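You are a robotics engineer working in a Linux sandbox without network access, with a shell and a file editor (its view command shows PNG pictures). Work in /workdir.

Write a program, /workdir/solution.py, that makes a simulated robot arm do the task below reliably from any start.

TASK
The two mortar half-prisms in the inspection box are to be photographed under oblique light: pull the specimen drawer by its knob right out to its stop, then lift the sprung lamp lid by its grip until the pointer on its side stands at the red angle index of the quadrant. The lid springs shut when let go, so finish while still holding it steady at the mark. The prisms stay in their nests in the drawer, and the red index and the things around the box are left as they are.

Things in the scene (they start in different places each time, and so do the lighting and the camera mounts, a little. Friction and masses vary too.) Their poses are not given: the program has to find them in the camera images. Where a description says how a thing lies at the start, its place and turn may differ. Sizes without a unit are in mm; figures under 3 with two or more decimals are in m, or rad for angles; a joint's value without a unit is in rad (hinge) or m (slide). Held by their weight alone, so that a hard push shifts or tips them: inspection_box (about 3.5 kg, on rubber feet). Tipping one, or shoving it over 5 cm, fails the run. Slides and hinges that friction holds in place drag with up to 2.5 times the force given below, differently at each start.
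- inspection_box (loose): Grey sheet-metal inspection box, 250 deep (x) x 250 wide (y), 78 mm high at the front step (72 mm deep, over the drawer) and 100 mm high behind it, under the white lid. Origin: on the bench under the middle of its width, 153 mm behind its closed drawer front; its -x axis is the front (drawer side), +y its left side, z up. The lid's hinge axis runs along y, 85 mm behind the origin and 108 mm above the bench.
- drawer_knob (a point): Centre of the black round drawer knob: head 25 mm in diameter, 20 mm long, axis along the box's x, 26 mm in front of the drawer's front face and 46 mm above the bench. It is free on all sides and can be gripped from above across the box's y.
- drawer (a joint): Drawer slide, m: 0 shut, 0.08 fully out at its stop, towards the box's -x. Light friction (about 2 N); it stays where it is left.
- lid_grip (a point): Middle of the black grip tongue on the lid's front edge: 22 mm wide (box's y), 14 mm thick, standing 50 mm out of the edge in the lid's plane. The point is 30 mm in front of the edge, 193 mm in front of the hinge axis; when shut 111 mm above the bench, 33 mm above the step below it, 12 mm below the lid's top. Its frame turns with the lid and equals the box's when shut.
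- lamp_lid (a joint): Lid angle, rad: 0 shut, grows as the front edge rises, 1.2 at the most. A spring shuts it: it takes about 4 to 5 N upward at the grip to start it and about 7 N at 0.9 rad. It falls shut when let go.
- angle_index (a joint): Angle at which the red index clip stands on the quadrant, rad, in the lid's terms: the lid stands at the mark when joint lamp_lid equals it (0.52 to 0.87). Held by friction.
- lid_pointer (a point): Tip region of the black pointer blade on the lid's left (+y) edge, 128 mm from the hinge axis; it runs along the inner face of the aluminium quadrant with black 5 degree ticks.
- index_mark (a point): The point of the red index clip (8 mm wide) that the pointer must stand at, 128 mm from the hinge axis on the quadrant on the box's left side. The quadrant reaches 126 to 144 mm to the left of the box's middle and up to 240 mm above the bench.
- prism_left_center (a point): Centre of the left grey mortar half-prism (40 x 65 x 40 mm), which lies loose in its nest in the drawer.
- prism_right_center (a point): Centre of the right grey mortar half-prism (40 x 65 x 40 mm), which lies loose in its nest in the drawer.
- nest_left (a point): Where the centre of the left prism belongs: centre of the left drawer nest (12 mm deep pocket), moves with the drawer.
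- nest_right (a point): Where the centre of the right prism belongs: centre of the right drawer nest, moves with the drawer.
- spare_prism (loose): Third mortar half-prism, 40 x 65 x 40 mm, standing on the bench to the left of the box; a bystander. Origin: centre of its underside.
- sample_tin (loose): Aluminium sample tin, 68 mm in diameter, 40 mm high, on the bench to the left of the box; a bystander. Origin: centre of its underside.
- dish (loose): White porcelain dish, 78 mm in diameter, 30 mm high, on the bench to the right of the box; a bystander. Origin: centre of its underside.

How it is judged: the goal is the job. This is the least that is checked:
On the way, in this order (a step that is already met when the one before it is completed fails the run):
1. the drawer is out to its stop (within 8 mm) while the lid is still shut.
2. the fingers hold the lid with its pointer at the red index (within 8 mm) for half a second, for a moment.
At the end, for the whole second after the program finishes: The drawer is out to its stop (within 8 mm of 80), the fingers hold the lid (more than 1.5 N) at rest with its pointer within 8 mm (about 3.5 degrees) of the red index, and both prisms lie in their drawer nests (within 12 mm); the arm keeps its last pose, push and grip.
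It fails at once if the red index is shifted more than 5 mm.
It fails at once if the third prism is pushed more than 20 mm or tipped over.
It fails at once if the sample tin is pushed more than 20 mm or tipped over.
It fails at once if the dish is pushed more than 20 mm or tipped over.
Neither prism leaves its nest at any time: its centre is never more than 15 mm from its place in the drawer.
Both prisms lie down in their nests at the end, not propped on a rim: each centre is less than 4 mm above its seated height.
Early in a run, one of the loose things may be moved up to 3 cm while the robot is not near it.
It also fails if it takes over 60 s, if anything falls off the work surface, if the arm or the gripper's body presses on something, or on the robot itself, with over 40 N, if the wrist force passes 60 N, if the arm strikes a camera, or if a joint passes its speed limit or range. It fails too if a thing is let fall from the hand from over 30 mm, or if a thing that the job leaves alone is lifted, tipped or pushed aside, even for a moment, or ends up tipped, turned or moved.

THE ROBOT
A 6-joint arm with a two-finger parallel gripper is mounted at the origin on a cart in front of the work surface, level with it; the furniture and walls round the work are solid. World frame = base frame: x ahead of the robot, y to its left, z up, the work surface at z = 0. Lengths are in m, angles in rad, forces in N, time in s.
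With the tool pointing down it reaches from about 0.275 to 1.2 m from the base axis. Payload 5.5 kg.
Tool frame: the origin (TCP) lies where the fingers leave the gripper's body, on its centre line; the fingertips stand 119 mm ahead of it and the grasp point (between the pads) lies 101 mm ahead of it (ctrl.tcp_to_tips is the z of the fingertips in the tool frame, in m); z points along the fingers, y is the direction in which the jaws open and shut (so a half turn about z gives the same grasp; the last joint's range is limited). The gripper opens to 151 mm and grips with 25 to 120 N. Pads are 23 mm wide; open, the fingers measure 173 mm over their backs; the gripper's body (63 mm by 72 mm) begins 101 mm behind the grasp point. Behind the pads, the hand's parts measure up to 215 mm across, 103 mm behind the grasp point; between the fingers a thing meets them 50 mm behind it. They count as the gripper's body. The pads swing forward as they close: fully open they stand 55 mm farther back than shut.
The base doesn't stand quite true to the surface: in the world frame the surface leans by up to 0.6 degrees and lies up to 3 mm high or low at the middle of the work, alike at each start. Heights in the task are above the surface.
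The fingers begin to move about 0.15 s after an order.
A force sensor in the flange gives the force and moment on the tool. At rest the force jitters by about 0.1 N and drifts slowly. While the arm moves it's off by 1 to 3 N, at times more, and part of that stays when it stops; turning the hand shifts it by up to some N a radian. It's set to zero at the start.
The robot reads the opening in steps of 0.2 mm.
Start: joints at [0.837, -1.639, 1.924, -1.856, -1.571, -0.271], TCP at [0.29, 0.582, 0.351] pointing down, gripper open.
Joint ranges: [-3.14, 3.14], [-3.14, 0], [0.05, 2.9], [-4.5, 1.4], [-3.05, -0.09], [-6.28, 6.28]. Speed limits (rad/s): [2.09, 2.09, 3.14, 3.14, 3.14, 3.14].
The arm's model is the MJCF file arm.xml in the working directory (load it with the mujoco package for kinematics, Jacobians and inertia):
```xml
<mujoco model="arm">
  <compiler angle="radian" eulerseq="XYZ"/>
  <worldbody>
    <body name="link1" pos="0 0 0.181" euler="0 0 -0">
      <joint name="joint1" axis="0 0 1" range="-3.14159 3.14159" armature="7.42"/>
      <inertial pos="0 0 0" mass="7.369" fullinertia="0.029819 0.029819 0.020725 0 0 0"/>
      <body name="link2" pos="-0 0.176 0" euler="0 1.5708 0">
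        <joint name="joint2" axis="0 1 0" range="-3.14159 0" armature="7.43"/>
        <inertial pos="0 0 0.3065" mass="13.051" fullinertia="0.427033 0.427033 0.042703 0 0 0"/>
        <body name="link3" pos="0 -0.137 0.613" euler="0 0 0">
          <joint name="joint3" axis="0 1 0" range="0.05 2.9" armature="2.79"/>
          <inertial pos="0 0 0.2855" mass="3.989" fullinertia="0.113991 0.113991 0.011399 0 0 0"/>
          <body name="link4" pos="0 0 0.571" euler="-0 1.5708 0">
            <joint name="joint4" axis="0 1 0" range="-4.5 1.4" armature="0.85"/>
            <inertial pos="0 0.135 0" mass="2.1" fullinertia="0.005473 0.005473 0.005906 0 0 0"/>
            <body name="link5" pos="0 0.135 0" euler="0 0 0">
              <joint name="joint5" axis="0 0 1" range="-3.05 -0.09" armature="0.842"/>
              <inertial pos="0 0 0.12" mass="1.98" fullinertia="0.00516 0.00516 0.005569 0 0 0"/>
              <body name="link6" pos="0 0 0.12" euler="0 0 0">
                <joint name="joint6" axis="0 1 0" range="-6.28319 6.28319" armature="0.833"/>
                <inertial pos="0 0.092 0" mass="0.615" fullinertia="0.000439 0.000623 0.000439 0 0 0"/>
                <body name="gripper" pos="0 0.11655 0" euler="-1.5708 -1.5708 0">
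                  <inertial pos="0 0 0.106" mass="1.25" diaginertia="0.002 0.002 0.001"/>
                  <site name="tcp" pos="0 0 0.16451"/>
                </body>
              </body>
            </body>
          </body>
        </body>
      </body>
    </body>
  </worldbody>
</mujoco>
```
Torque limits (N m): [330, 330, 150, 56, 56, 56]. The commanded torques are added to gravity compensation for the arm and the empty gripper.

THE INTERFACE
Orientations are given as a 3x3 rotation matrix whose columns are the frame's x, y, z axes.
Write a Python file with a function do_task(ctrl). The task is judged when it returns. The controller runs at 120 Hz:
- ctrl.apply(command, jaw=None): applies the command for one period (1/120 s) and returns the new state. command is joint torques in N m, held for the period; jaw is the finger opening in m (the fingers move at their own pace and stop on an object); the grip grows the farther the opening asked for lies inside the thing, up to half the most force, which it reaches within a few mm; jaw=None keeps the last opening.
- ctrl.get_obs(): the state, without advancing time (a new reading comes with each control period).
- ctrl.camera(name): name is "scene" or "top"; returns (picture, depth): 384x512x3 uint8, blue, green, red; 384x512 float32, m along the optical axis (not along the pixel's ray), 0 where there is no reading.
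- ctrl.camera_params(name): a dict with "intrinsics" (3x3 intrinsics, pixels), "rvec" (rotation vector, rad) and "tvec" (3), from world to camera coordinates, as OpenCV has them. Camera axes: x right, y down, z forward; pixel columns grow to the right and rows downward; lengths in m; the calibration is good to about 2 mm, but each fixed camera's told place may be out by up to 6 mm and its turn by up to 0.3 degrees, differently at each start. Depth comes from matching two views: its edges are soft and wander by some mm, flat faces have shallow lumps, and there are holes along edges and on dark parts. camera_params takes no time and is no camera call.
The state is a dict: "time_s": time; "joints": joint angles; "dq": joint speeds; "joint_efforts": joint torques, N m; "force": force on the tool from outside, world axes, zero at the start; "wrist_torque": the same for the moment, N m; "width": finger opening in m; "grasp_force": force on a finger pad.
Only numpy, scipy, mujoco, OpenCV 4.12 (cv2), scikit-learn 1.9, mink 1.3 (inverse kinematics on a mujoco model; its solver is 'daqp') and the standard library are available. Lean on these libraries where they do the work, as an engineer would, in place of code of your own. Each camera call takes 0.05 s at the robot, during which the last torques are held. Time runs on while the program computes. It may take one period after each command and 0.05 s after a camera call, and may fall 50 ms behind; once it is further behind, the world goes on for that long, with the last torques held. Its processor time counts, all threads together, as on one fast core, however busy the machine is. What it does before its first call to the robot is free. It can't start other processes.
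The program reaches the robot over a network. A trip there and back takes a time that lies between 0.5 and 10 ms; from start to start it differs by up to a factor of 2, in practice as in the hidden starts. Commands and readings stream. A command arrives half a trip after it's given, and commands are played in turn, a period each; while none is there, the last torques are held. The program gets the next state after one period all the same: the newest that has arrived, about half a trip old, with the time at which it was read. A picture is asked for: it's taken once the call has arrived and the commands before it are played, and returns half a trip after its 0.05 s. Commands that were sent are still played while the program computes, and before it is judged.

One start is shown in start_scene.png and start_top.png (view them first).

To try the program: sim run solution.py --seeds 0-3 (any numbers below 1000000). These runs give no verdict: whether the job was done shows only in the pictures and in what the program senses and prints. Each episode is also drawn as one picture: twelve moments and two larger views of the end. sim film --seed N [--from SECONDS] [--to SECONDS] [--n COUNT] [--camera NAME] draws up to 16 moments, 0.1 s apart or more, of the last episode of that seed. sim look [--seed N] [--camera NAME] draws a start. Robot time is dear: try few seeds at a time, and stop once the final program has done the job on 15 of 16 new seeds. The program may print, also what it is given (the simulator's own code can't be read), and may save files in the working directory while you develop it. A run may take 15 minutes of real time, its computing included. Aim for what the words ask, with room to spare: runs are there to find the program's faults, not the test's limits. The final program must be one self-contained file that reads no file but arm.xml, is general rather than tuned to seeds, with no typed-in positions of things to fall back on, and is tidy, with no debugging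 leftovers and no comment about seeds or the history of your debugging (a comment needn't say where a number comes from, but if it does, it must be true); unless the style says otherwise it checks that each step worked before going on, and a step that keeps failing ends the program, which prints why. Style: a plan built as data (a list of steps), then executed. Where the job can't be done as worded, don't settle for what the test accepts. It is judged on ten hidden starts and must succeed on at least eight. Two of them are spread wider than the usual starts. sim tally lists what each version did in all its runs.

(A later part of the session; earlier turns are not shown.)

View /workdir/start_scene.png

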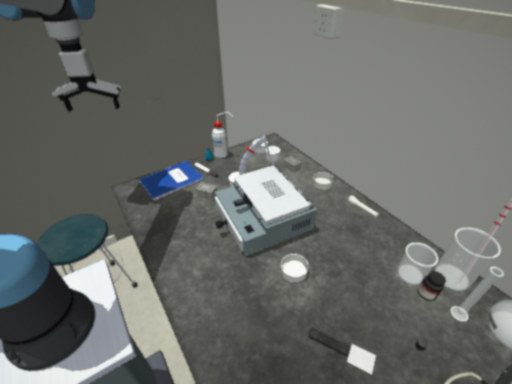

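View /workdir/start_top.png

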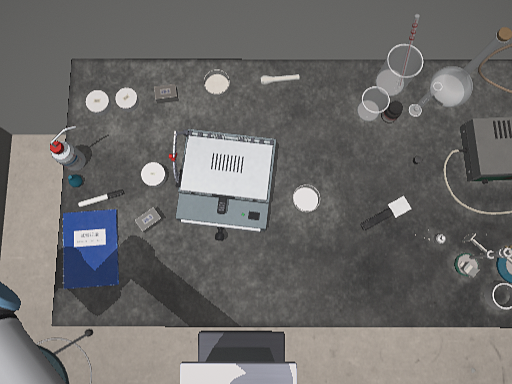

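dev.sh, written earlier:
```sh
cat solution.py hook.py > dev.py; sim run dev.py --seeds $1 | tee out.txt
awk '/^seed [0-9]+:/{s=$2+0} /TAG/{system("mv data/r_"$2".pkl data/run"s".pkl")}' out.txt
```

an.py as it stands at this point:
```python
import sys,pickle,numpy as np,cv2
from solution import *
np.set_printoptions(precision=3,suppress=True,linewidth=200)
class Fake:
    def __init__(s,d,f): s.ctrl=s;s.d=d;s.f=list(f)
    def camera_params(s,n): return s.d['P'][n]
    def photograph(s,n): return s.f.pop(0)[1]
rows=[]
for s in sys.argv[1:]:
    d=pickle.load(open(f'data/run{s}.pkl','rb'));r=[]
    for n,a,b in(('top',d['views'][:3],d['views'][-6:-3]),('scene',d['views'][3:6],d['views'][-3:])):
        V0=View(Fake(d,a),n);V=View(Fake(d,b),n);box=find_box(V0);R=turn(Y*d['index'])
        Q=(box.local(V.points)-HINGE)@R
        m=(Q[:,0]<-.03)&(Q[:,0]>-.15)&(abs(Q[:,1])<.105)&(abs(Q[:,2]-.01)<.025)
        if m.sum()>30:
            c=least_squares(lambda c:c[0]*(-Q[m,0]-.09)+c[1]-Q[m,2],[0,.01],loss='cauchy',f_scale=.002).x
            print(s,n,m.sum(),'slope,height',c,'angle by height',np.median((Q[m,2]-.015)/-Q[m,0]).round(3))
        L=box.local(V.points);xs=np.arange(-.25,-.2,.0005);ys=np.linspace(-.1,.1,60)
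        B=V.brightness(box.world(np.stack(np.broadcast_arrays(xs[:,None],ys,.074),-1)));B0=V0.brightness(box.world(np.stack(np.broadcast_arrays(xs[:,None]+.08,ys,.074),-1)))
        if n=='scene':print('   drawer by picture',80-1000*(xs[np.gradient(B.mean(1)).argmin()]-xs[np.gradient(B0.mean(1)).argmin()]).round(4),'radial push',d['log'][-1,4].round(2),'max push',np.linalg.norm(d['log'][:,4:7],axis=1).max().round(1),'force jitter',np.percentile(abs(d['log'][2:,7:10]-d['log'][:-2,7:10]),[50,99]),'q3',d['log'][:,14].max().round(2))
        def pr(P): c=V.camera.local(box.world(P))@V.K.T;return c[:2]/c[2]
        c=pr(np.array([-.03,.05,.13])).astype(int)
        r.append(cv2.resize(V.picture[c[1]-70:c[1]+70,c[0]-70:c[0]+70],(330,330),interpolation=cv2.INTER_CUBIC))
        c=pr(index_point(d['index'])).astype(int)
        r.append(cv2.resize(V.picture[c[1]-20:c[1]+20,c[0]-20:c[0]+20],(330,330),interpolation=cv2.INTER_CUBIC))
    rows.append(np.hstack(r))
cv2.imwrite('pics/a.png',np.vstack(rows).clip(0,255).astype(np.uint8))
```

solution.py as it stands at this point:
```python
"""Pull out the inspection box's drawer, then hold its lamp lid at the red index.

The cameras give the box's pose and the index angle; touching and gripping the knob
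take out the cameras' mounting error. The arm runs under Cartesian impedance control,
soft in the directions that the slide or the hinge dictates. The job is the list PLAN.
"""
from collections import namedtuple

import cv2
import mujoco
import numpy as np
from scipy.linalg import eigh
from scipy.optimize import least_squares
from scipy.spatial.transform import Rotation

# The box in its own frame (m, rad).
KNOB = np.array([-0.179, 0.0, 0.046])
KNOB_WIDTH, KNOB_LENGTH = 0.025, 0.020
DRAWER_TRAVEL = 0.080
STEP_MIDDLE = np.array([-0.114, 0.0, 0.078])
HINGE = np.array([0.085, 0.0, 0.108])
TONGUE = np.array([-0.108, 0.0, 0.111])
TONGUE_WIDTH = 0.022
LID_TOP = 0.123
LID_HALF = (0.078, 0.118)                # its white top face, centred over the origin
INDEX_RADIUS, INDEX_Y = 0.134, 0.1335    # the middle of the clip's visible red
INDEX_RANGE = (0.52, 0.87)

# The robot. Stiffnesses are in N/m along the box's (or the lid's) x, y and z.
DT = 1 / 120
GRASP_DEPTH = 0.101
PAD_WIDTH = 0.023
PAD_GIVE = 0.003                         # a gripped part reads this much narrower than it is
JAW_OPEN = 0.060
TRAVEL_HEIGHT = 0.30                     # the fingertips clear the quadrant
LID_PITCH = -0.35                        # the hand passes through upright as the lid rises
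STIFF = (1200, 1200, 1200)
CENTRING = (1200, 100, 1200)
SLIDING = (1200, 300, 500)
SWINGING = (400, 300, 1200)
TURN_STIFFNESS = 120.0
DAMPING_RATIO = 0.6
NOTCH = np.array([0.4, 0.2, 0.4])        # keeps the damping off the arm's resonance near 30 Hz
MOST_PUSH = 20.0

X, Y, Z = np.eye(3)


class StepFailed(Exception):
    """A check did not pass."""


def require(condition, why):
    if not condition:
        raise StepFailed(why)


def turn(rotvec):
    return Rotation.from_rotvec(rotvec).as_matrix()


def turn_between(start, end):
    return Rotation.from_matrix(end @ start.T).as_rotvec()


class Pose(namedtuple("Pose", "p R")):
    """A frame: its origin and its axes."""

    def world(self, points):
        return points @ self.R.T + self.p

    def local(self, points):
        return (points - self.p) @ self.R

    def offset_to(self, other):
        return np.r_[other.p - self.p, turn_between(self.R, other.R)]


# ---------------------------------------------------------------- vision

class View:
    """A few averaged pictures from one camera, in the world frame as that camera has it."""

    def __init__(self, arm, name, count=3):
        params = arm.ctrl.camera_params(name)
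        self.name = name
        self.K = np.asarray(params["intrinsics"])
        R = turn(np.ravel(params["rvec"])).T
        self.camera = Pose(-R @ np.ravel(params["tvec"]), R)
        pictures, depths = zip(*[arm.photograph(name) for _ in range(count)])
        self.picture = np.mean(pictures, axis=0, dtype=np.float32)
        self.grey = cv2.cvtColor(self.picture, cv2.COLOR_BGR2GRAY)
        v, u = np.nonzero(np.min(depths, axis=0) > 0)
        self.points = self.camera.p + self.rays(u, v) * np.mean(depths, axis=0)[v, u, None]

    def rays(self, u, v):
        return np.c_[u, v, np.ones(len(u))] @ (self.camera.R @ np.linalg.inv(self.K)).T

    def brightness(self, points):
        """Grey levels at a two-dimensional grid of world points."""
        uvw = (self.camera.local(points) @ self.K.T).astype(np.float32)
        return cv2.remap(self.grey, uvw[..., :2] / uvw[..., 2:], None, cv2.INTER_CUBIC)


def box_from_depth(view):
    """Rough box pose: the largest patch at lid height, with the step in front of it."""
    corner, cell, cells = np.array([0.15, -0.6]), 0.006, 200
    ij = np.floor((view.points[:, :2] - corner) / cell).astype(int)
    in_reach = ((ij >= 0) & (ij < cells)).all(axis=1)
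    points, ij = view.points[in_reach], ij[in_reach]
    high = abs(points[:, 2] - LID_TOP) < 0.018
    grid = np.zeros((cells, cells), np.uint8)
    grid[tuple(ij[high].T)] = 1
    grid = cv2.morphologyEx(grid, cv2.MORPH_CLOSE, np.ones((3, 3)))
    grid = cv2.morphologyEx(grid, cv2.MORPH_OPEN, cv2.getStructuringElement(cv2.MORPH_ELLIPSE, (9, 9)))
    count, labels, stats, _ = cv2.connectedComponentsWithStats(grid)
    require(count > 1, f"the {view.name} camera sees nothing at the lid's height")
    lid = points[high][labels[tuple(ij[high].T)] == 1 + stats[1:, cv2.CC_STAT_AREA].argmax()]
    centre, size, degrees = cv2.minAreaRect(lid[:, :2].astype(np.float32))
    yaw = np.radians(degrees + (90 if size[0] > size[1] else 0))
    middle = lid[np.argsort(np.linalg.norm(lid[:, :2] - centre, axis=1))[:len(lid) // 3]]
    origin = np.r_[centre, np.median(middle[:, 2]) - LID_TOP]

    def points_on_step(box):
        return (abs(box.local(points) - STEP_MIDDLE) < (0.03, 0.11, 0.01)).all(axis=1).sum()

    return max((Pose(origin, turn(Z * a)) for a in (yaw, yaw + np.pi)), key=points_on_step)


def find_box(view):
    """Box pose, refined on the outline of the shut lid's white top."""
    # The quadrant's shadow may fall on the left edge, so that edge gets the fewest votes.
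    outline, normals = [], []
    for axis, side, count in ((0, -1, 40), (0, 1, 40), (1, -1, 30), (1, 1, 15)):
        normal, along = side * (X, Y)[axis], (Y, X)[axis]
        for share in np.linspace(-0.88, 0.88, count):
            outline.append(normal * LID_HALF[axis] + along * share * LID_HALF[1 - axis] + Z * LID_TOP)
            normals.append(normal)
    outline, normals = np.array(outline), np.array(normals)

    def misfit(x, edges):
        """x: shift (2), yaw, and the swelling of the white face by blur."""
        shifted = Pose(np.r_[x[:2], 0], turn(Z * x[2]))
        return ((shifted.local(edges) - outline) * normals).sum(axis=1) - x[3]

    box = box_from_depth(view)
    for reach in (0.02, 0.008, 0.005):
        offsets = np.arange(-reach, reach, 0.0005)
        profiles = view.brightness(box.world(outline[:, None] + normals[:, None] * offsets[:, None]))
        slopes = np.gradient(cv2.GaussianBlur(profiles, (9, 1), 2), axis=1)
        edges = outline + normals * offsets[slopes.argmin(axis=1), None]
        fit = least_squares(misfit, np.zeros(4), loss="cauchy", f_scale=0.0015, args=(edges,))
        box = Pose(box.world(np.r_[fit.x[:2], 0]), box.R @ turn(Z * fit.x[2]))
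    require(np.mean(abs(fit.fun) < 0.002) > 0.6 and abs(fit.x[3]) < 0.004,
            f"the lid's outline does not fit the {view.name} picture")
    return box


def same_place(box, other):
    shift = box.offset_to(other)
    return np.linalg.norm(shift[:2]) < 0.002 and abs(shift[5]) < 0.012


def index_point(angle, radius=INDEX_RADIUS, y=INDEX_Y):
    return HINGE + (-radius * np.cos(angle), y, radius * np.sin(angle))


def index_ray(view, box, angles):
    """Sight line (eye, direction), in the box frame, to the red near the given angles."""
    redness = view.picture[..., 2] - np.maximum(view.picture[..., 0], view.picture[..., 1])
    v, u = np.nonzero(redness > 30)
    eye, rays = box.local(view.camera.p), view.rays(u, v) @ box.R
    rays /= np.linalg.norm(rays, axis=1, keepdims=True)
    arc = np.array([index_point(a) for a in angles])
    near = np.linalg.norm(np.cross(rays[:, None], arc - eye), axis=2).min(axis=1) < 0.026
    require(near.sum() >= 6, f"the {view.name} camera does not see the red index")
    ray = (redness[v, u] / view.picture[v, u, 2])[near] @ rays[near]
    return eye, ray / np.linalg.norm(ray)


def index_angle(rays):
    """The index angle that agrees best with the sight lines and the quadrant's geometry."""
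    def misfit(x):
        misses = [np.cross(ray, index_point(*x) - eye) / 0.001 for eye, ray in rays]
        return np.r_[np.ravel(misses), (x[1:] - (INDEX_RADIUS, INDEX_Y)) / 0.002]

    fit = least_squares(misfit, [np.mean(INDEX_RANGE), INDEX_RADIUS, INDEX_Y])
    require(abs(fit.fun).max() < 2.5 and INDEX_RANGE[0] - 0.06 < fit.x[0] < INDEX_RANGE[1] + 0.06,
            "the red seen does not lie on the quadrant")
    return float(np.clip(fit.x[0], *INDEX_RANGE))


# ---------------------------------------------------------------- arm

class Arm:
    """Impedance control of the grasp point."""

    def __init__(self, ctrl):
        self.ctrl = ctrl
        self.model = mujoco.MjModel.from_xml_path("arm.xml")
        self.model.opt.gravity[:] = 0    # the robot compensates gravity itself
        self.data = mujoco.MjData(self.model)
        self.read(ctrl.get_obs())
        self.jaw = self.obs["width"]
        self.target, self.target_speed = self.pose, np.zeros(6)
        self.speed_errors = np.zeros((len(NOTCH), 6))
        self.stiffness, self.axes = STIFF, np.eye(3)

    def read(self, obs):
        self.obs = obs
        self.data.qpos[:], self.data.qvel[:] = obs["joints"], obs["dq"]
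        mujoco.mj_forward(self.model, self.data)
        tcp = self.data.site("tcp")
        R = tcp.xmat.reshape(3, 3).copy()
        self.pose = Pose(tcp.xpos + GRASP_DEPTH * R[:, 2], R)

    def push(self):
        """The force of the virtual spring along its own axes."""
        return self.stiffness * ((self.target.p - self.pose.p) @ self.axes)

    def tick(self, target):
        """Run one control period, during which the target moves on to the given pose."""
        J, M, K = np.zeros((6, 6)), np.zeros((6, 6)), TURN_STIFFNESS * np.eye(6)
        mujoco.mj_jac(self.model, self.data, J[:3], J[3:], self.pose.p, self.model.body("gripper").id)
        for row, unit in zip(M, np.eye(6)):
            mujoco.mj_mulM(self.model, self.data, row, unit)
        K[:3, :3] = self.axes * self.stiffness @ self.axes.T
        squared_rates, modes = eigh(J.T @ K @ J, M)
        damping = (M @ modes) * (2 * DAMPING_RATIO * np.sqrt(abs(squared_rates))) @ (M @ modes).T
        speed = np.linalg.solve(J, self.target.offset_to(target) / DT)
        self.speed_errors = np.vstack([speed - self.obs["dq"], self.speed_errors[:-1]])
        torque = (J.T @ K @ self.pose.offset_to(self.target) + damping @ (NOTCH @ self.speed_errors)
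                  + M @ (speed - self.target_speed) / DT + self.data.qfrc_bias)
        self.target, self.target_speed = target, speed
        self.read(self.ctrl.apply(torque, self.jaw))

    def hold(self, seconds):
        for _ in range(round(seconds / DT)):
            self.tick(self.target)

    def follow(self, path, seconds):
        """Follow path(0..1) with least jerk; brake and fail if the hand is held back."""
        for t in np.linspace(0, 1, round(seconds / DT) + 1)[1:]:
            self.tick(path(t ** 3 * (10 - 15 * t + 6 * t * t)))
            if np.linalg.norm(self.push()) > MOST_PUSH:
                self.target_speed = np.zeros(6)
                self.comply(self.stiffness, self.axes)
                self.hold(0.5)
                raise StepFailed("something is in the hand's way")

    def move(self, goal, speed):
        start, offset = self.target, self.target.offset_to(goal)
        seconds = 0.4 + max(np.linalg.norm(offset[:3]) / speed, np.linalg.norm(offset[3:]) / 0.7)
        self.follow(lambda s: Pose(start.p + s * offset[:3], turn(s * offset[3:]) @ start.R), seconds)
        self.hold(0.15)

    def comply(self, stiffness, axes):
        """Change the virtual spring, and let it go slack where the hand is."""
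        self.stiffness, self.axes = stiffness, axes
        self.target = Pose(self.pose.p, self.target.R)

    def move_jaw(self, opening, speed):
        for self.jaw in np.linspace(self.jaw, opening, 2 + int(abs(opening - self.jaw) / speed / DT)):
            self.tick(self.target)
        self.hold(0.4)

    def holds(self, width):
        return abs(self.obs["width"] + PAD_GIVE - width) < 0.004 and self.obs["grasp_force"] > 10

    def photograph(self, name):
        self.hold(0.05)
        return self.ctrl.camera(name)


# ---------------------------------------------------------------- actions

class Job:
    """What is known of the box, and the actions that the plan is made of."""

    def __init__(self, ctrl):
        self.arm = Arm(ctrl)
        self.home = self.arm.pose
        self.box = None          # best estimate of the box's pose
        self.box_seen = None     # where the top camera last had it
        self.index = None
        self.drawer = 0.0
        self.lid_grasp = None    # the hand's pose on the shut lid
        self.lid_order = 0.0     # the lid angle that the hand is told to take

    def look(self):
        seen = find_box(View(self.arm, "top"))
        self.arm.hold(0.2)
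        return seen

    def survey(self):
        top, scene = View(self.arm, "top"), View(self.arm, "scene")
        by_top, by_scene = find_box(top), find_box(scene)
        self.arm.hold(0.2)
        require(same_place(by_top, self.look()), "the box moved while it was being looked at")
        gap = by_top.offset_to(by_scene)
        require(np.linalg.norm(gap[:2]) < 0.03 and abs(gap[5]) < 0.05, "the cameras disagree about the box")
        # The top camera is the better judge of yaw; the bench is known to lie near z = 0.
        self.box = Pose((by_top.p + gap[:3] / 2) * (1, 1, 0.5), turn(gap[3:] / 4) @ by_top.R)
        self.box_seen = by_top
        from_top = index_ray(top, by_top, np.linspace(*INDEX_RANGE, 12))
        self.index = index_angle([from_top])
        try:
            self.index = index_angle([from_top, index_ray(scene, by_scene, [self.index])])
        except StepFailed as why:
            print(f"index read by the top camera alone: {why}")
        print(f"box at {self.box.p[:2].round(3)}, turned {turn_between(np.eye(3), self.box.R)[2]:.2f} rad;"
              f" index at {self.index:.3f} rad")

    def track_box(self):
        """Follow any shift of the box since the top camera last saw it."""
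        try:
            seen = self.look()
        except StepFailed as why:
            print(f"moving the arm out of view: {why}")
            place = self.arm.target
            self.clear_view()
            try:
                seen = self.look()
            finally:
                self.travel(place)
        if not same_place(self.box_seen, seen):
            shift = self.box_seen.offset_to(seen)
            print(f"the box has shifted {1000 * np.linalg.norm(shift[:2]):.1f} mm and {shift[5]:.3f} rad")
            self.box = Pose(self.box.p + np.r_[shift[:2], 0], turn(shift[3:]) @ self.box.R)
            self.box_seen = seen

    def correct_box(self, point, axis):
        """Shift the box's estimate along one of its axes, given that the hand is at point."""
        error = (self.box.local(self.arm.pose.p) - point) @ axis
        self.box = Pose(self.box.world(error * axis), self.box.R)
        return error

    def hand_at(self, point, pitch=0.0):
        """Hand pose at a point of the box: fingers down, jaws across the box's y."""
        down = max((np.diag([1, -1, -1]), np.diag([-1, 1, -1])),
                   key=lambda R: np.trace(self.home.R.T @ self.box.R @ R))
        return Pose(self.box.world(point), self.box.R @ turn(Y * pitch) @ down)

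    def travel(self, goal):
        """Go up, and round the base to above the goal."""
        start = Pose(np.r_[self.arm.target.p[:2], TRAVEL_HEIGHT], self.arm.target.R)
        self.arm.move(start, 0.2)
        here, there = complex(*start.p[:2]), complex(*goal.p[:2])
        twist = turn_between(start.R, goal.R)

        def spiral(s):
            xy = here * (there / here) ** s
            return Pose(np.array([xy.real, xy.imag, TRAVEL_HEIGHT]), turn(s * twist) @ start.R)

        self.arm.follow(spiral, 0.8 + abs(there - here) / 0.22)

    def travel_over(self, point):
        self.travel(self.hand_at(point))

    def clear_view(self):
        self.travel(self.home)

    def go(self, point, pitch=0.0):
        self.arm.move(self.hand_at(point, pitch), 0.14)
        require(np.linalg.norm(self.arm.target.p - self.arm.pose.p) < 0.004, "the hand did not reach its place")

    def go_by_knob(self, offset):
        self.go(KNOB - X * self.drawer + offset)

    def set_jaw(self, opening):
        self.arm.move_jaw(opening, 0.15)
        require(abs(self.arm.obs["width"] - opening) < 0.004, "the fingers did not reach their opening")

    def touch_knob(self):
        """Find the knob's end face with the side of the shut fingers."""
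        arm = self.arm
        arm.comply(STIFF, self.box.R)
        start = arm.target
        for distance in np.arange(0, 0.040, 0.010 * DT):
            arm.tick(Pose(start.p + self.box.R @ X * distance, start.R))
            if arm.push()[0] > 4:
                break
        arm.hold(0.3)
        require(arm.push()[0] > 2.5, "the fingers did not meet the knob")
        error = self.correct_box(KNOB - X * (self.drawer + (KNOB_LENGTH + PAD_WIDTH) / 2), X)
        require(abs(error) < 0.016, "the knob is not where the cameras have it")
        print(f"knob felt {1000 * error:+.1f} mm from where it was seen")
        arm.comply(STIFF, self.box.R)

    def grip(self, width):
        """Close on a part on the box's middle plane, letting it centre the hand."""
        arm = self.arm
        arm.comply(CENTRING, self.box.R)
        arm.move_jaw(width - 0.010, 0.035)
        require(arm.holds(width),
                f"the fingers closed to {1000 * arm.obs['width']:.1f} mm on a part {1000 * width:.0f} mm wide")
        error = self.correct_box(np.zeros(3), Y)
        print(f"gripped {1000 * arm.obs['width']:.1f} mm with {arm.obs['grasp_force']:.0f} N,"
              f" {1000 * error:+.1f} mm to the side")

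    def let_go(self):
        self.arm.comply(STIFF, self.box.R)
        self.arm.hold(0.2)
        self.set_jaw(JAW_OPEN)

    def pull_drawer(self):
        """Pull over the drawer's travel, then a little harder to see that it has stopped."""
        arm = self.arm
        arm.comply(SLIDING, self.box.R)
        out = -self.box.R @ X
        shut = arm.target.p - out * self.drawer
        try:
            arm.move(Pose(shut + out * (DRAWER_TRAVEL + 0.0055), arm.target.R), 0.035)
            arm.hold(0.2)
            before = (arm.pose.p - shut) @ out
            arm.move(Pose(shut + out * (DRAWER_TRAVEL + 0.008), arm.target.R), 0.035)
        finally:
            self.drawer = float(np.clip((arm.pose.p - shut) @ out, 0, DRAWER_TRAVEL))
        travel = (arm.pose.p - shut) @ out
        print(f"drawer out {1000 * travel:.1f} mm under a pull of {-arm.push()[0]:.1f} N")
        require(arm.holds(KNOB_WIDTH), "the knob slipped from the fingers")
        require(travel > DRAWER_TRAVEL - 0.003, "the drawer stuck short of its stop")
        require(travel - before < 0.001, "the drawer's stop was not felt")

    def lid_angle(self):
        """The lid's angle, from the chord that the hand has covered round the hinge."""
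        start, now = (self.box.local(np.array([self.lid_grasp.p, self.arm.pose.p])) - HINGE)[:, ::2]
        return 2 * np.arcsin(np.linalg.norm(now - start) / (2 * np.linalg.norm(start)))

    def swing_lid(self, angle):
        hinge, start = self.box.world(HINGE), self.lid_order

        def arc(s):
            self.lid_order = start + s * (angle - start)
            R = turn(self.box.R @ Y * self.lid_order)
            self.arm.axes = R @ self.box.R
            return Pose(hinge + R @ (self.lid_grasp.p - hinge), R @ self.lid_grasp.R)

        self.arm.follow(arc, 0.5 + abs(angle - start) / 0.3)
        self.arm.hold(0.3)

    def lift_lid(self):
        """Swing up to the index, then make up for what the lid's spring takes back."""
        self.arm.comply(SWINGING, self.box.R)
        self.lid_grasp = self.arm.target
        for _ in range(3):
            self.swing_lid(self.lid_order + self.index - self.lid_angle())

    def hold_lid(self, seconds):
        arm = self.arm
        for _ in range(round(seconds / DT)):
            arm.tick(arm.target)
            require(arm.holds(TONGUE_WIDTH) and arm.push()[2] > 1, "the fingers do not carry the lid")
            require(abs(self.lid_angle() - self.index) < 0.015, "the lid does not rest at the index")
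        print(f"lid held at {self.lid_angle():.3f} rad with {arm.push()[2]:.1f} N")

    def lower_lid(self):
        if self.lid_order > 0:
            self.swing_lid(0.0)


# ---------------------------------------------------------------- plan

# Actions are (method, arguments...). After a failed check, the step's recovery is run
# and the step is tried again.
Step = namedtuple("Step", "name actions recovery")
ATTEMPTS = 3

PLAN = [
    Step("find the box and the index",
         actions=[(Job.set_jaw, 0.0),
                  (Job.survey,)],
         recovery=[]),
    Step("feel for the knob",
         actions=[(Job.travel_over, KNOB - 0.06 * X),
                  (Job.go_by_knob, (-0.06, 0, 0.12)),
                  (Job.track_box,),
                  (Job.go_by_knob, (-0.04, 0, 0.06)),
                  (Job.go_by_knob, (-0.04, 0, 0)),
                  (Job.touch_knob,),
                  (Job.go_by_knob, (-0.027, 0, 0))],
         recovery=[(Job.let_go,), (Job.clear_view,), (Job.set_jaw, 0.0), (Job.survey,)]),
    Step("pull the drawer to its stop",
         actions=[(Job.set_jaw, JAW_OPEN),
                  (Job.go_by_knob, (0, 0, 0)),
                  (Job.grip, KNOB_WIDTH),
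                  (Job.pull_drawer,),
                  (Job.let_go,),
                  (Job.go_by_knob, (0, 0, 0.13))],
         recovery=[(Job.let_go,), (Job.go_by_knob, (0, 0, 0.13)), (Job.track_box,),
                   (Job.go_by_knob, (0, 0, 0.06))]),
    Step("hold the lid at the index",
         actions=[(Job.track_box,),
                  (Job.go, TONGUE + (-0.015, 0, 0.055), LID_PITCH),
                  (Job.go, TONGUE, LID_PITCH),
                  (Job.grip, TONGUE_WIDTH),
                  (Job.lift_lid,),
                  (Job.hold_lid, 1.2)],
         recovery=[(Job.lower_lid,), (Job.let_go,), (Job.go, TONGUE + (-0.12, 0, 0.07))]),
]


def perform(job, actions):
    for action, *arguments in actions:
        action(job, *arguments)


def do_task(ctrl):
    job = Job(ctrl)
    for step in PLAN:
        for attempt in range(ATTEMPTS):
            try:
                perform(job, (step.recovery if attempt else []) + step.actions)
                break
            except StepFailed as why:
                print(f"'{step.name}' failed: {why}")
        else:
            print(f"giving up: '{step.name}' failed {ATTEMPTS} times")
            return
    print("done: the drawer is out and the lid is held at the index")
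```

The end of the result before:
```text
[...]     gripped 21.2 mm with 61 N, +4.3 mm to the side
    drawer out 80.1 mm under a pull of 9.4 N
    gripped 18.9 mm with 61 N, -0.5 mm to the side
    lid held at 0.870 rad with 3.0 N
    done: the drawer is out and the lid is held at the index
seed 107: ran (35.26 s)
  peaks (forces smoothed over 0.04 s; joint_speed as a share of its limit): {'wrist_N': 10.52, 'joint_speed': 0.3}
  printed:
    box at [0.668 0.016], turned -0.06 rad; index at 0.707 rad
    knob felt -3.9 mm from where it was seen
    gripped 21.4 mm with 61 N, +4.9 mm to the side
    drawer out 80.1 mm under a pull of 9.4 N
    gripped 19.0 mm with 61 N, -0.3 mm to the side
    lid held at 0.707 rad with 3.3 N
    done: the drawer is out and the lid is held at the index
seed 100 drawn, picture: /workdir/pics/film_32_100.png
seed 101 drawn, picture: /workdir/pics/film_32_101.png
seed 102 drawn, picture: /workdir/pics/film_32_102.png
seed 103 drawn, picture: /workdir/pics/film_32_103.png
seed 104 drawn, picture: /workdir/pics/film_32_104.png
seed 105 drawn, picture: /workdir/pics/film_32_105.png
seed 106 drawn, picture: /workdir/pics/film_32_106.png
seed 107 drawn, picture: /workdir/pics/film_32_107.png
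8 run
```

```bash
cd /workdir; sed 's/return float(np.clip(fit.x\[0\], \*INDEX_RANGE))/return fit.x[0]/; s/0\.06 </0.2 </; s/\[1\] + 0.06/[1] + 0.2/' solution.py > f6.py; cat >> f6.py <<'E'

def do_task(ctrl):
    a=Arm(ctrl);T,S=View(a,'top',2),View(a,'scene',2);bt,bs=find_box(T),find_box(S)
    r=index_ray(T,bt,np.linspace(*INDEX_RANGE,12));t=index_angle([r]);print('IDX %.3f %.3f'%(index_angle([r,index_ray(S,bs,[t])]),t),bt.p.round(3),turn_between(np.eye(3),bt.R)[2].round(2),(1e3*(bs.p-bt.p)).round())
E
sim run f6.py --seeds 100 | grep IDX; sim run f6.py --seeds 106 | grep IDX; sim run f6.py --seeds 200-229 > o6.txt; grep IDX o6.txt | sort; grep ^seed o6.txt | grep -v ': ran'; grep -m1 ^seed o6.txt
cat > an3.py <<'E'
exec(open('an.py').read().split('rows=[]')[0])
rs=.175-np.arange(650)*.0002;ys=.155-np.arange(250)*.0002;cols=[]
D=[pickle.load(open(f'data/run{s}.pkl','rb')) for s in(2,4,6,7,9,14)]
A=[];B=[]
for d in D:
    v=d['views'];T=View(Fake(d,v[:3]),'top');E=View(Fake(d,v[-6:-3]),'top');b=find_box(T)
    G=np.stack(np.broadcast_arrays(-rs[:,None],ys,.004),-1)
    for V,a,o in((T,0,A),(E,d['index'],B)):
        ch=[]
        for c in range(3): V.grey=V.picture[...,c].copy();ch.append(V.brightness(b.world(HINGE+G@turn(Y*a).T)))
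        o.append(255*(np.stack(ch,-1).clip(0,255)/255)**.6)
im=np.vstack([np.hstack(o+[np.mean(o,0)]) for o in(A,B)]).astype(np.uint8);im[235::650,::4]=(0,255,0);im[475::650,::4]=(0,255,0)
cv2.imwrite('pics/a.png',im)
E
python3 an3.py
```

View /workdir/pics/a.png

```text
    IDX 0.877 0.875 [ 0.695 -0.062  0.002] -0.11 [7. 5. 1.]
    IDX 0.873 0.875 [0.668 0.037 0.004] 0.06 [1. 1. 4.]
    IDX 0.535 0.542 [ 0.677 -0.036 -0.003] -0.1 [-8.  6. 13.]
    IDX 0.542 0.543 [ 0.65  -0.019 -0.001] -0.23 [-5. -2.  1.]
    IDX 0.584 0.581 [0.655 0.08  0.002] 0.25 [ 2. 11. -2.]
    IDX 0.594 0.591 [0.672 0.037 0.004] 0.11 [-4. -2. -5.]
    IDX 0.597 0.603 [0.647 0.076 0.011] 0.58 [ 3.  5. -7.]
    IDX 0.616 0.609 [ 0.656 -0.108 -0.008] 0.29 [-5. -4.  6.]
    IDX 0.642 0.636 [ 0.675 -0.002  0.007] 0.51 [ -4.   3. -14.]
    IDX 0.645 0.651 [ 0.602  0.013 -0.   ] 0.24 [  8. -13.   3.]
    IDX 0.649 0.643 [ 0.639  0.037 -0.001] 0.51 [ 8. -9.  7.]
    IDX 0.651 0.652 [ 0.672  0.019 -0.003] 0.39 [ 3. -4. 10.]
    IDX 0.658 0.650 [ 0.697 -0.045 -0.003] 0.39 [-5. -2.  4.]
    IDX 0.658 0.653 [ 0.638  0.014 -0.002] 0.13 [ -2. -10.   2.]
    IDX 0.674 0.679 [ 0.689 -0.018  0.003] -0.18 [ 4. -7. -8.]
    IDX 0.701 0.698 [ 0.667 -0.026  0.001] 0.16 [ 6.  3. -9.]
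    IDX 0.704 0.686 [ 0.612  0.053 -0.003] 0.42 [-7. -8. 10.]
    IDX 0.716 0.715 [0.652 0.009 0.002] 0.11 [ 7. -5.  3.]
    IDX 0.737 0.741 [0.652 0.004 0.002] -0.12 [1. 1. 4.]
    IDX 0.751 0.748 [ 0.641 -0.037  0.004] 0.29 [-4.  1.  4.]
    IDX 0.756 0.755 [ 0.623 -0.042  0.001] -0.27 [  6. -11.   4.]
    IDX 0.763 0.770 [ 0.612 -0.008  0.001] 0.16 [ 2. -7. -3.]
    IDX 0.771 0.775 [ 0.696 -0.034  0.003] 0.18 [ -1. -10.   4.]
    IDX 0.774 0.772 [0.724 0.002 0.004] 0.3 [ 1. -4. -1.]
    IDX 0.784 0.781 [ 0.708 -0.054  0.005] 0.26 [  5. -11.  -7.]
    IDX 0.796 0.797 [0.692 0.082 0.008] 0.03 [ 1.  1. -9.]
    IDX 0.813 0.812 [ 0.618 -0.116 -0.002] 0.11 [-1. -1.  3.]
    IDX 0.819 0.819 [0.593 0.101 0.006] 0.45 [10. -2. -5.]
    IDX 0.832 0.832 [0.601 0.054 0.002] 0.31 [ 7.  1. -7.]
    IDX 0.846 0.852 [ 0.647  0.054 -0.005] 0.13 [0. 1. 4.]
    IDX 0.852 0.845 [ 0.684  0.079 -0.003] 0.68 [4. 2. 5.]
    IDX 0.861 0.858 [ 0.614 -0.068 -0.008] -0.21 [ 3. -3. 12.]
seed 200 drawn, picture: /workdir/pics/film_64_200.png
seed 201 drawn, picture: /workdir/pics/film_64_201.png
seed 202 drawn, picture: /workdir/pics/film_64_202.png
seed 203 drawn, picture: /workdir/pics/film_64_203.png
seed 204 drawn, picture: /workdir/pics/film_64_204.png
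seed 205 drawn, picture: /workdir/pics/film_64_205.png
seed 206 drawn, picture: /workdir/pics/film_64_206.png
seed 207 drawn, picture: /workdir/pics/film_64_207.png
seed 208 drawn, picture: /workdir/pics/film_64_208.png
seed 209 drawn, picture: /workdir/pics/film_64_209.png
seed 210 drawn, picture: /workdir/pics/film_64_210.png
seed 211 drawn, picture: /workdir/pics/film_64_211.png
seed 212 drawn, picture: /workdir/pics/film_64_212.png
seed 213 drawn, picture: /workdir/pics/film_64_213.png
seed 214 drawn, picture: /workdir/pics/film_64_214.png
seed 215 drawn, picture: /workdir/pics/film_64_215.png
seed 216 drawn, picture: /workdir/pics/film_64_216.png
seed 217 drawn, picture: /workdir/pics/film_64_217.png
seed 218 drawn, picture: /workdir/pics/film_64_218.png
seed 219 drawn, picture: /workdir/pics/film_64_219.png
seed 220 drawn, picture: /workdir/pics/film_64_220.png
seed 221 drawn, picture: /workdir/pics/film_64_221.png
seed 222 drawn, picture: /workdir/pics/film_64_222.png
seed 223 drawn, picture: /workdir/pics/film_64_223.png
seed 224 drawn, picture: /workdir/pics/film_64_224.png
seed 225 drawn, picture: /workdir/pics/film_64_225.png
seed 226 drawn, picture: /workdir/pics/film_64_226.png
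seed 227 drawn, picture: /workdir/pics/film_64_227.png
seed 228 drawn, picture: /workdir/pics/film_64_228.png
seed 229 drawn, picture: /workdir/pics/film_64_229.png
seed 200: ran (1.72 s)
```

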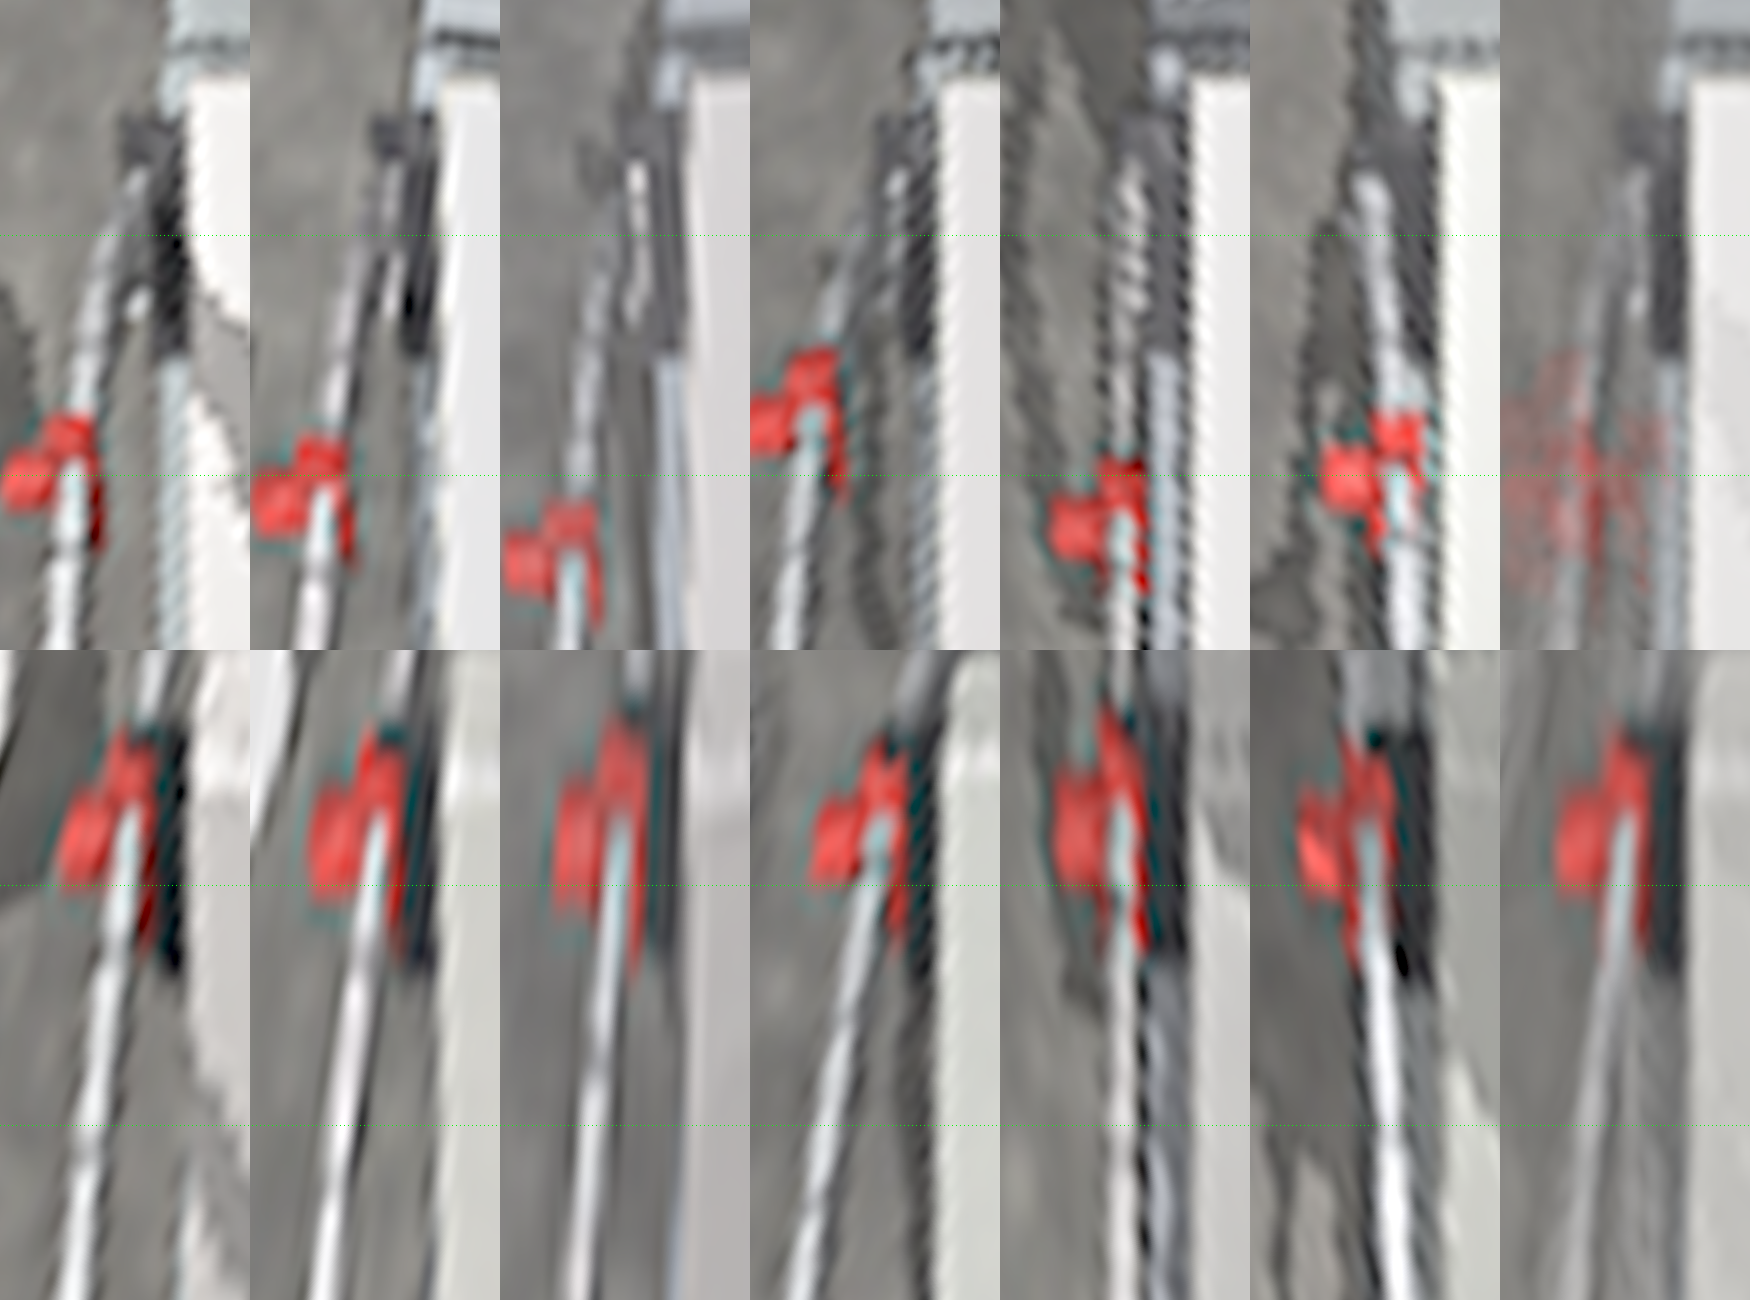

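```bash
cd /workdir; sim run solution.py --seeds 108-115 | grep -v drawn; python3 - <<'E'
import cv2,glob,os,numpy as np
T=[]
for s in range(100,116):
    f=sorted(glob.glob(f'pics/film_*_{s}.png'),key=os.path.getmtime)[0];im=cv2.imread(f)
    t=np.hstack([im[780:1040,170:440],im[770:1030,770:1000]]).copy();cv2.putText(t,str(s),(5,18),0,.6,(0,255,255));T.append(t)
cv2.imwrite('pics/a.png',np.vstack([np.hstack(T[i:i+4]) for i in range(0,16,4)]))
E
sim tally
```

View /workdir/pics/a.png

```text
seed 108: ran (35.09 s)
  peaks (forces smoothed over 0.04 s; joint_speed as a share of its limit): {'wrist_N': 10.17, 'joint_speed': 0.29}
  printed:
    box at [ 0.689 -0.01 ], turned -0.28 rad; index at 0.622 rad
    knob felt -1.7 mm from where it was seen
    gripped 21.4 mm with 61 N, +4.8 mm to the side
    drawer out 80.1 mm under a pull of 9.4 N
    gripped 19.0 mm with 61 N, -0.4 mm to the side
    lid held at 0.622 rad with 3.1 N
    done: the drawer is out and the lid is held at the index
seed 109: ran (36.01 s)
  peaks (forces smoothed over 0.04 s; joint_speed as a share of its limit): {'wrist_N': 10.73, 'joint_speed': 0.33}
  printed:
    box at [0.62  0.024], turned 0.18 rad; index at 0.743 rad
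    knob felt +0.5 mm from where it was seen
    gripped 21.2 mm with 61 N, +3.2 mm to the side
    drawer out 80.1 mm under a pull of 9.4 N
    gripped 18.9 mm with 61 N, -0.3 mm to the side
    lid held at 0.743 rad with 3.0 N
    done: the drawer is out and the lid is held at the index
seed 110: ran (36.35 s)
  peaks (forces smoothed over 0.04 s; joint_speed as a share of its limit): {'wrist_N': 10.59, 'joint_speed': 0.33}
  printed:
    box at [ 0.655 -0.084], turned 0.21 rad; index at 0.619 rad
    knob felt +3.1 mm from where it was seen
    gripped 21.4 mm with 61 N, +0.0 mm to the side
    drawer out 80.2 mm under a pull of 9.4 N
    gripped 19.0 mm with 61 N, -0.2 mm to the side
    lid held at 0.619 rad with 3.1 N
    done: the drawer is out and the lid is held at the index
seed 111: ran (36.79 s)
  peaks (forces smoothed over 0.04 s; joint_speed as a share of its limit): {'wrist_N': 10.65, 'joint_speed': 0.33}
  printed:
    box at [ 0.623 -0.039], turned 0.46 rad; index at 0.806 rad
    knob felt +0.8 mm from where it was seen
    gripped 21.5 mm with 61 N, +2.3 mm to the side
    drawer out 80.2 mm under a pull of 9.4 N
    gripped 19.2 mm with 60 N, +0.2 mm to the side
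    lid held at 0.806 rad with 3.3 N
    done: the drawer is out and the lid is held at the index
seed 112: ran (34.97 s)
  peaks (forces smoothed over 0.04 s; joint_speed as a share of its limit): {'wrist_N': 10.43, 'joint_speed': 0.29}
  printed:
    box at [0.706 0.024], turned -0.11 rad; index at 0.671 rad
    knob felt -5.1 mm from where it was seen
    gripped 21.5 mm with 61 N, -2.5 mm to the side
    drawer out 80.1 mm under a pull of 9.4 N
    gripped 19.2 mm with 61 N, -0.4 mm to the side
    lid held at 0.671 rad with 3.3 N
    done: the drawer is out and the lid is held at the index
seed 113: ran (35.58 s)
  peaks (forces smoothed over 0.04 s; joint_speed as a share of its limit): {'wrist_N': 10.49, 'joint_speed': 0.3}
  printed:
    box at [0.682 0.098], turned 0.52 rad; index at 0.699 rad
    knob felt -2.7 mm from where it was seen
    gripped 21.2 mm with 61 N, -2.0 mm to the side
    drawer out 80.2 mm under a pull of 9.4 N
    gripped 18.9 mm with 61 N, -0.1 mm to the side
    lid held at 0.699 rad with 3.1 N
    done: the drawer is out and the lid is held at the index
seed 114: ran (36.26 s)
  peaks (forces smoothed over 0.04 s; joint_speed as a share of its limit): {'wrist_N': 10.53, 'joint_speed': 0.32}
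  printed:
    box at [0.606 0.06 ], turned 0.70 rad; index at 0.755 rad
    knob felt -0.4 mm from where it was seen
    gripped 21.2 mm with 61 N, -5.4 mm to the side
    drawer out 80.2 mm under a pull of 9.4 N
    gripped 19.0 mm with 60 N, +0.2 mm to the side
    lid held at 0.755 rad with 3.2 N
    done: the drawer is out and the lid is held at the index
seed 115: ran (35.25 s)
  peaks (forces smoothed over 0.04 s; joint_speed as a share of its limit): {'wrist_N': 10.61, 'joint_speed': 0.32}
  printed:
    box at [ 0.675 -0.094], turned -0.11 rad; index at 0.541 rad
    knob felt -2.7 mm from where it was seen
    gripped 21.4 mm with 61 N, +3.0 mm to the side
    drawer out 80.1 mm under a pull of 9.4 N
    gripped 19.0 mm with 61 N, -0.2 mm to the side
    lid held at 0.541 rad with 2.8 N
    done: the drawer is out and the lid is held at the index
8 run
versions 1-1: 6 runs
version 2, dyn.py: 1 runs, on seeds 0; peak wrist force 1 N, highest fall 0 mm, largest shift of a thing to be left alone 0 mm
version 3, dev.py: 2 runs, on seeds 1-2; peak wrist force 11 N, highest fall 0 mm, largest shift of a thing to be left alone 0 mm
version 4, dev.py: 6 runs, on seeds 4-9; peak wrist force 12 N, highest fall 0 mm, largest shift of a thing to be left alone 0 mm
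version 5, f1.py: 1 runs, on seeds 10; peak wrist force 11 N, highest fall 0 mm, largest shift of a thing to be left alone 0 mm
version 6, f2.py: 1 runs, on seeds 11; peak wrist force 11 N, highest fall 0 mm, largest shift of a thing to be left alone 0 mm
version 7, f3.py: 1 runs, on seeds 12; peak wrist force 61 N, highest fall 0 mm, largest shift of a thing to be left alone 0 mm
version 8, f4.py: 1 runs, on seeds 12; peak wrist force 60 N, highest fall 0 mm, largest shift of a thing to be left alone 0 mm
version 9, f5.py: 1 runs, on seeds 12; peak wrist force 26 N, highest fall 0 mm, largest shift of a thing to be left alone 0 mm
version 10, f5.py: 1 runs, on seeds 12; peak wrist force 4 N, highest fall 0 mm, largest shift of a thing to be left alone 0 mm
version 11, dev.py: 3 runs, on seeds 12-14; peak wrist force 11 N, highest fall 0 mm, largest shift of a thing to be left alone 0 mm
version 12, solution.py as it stands: 16 runs, on seeds 100-115; peak wrist force 11 N, highest fall 0 mm, largest shift of a thing to be left alone 0 mm
version 13, f6.py: 32 runs, on seeds 100,106,200-229; peak wrist force 1 N, highest fall 0 mm, largest shift of a thing to be left alone 0 mm
```

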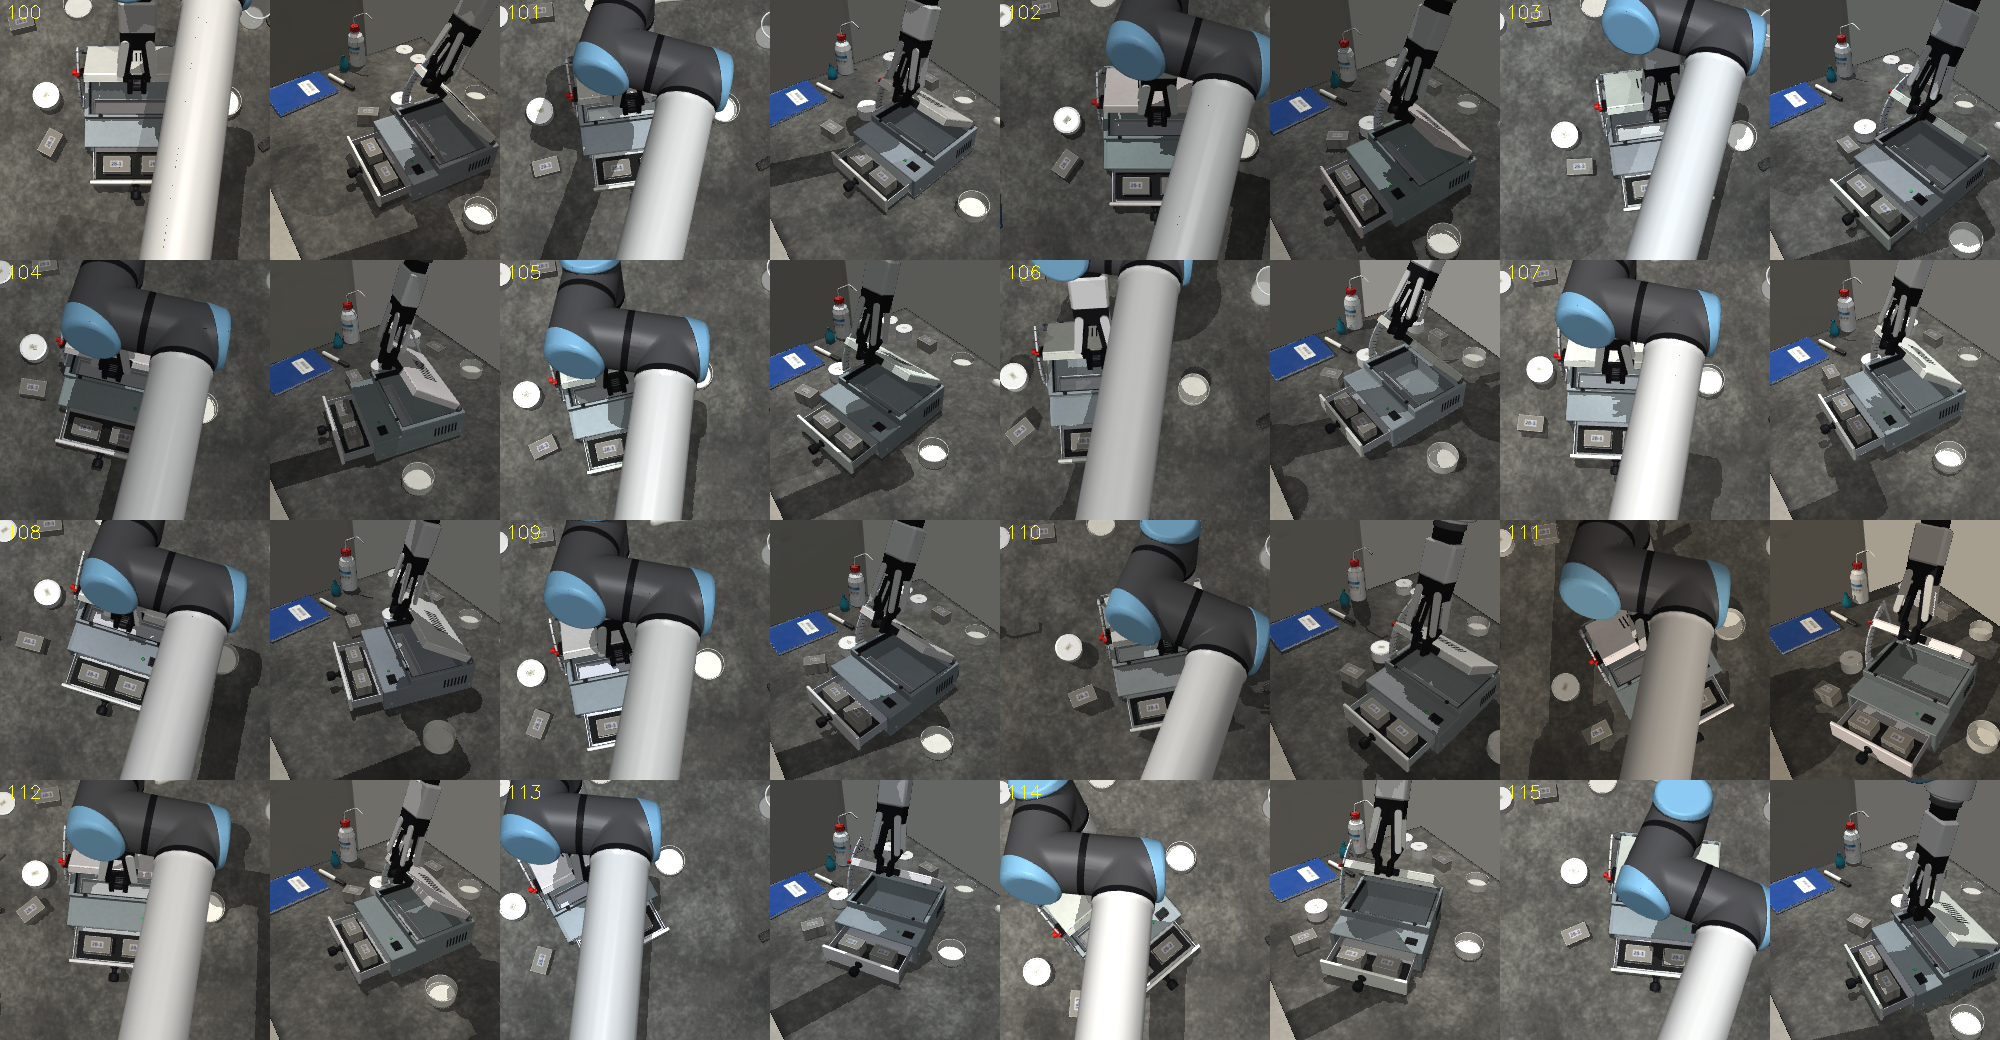

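```bash
cd /workdir; mkdir -p scratch; mv an.py an2.py an3.py dev.py dev.sh dyn.py f[1-6].py grab.py hook.py idan.py idn.py inj.py per.py per2.py pr.py reach.py v.py out.txt o6.txt data scratch/; ls; grep -niE "seed|debug|pickle|open\(" solution.py
```

```text
arm.xml
pics
scratch
solution.py
start_scene.png
start_top.png
```

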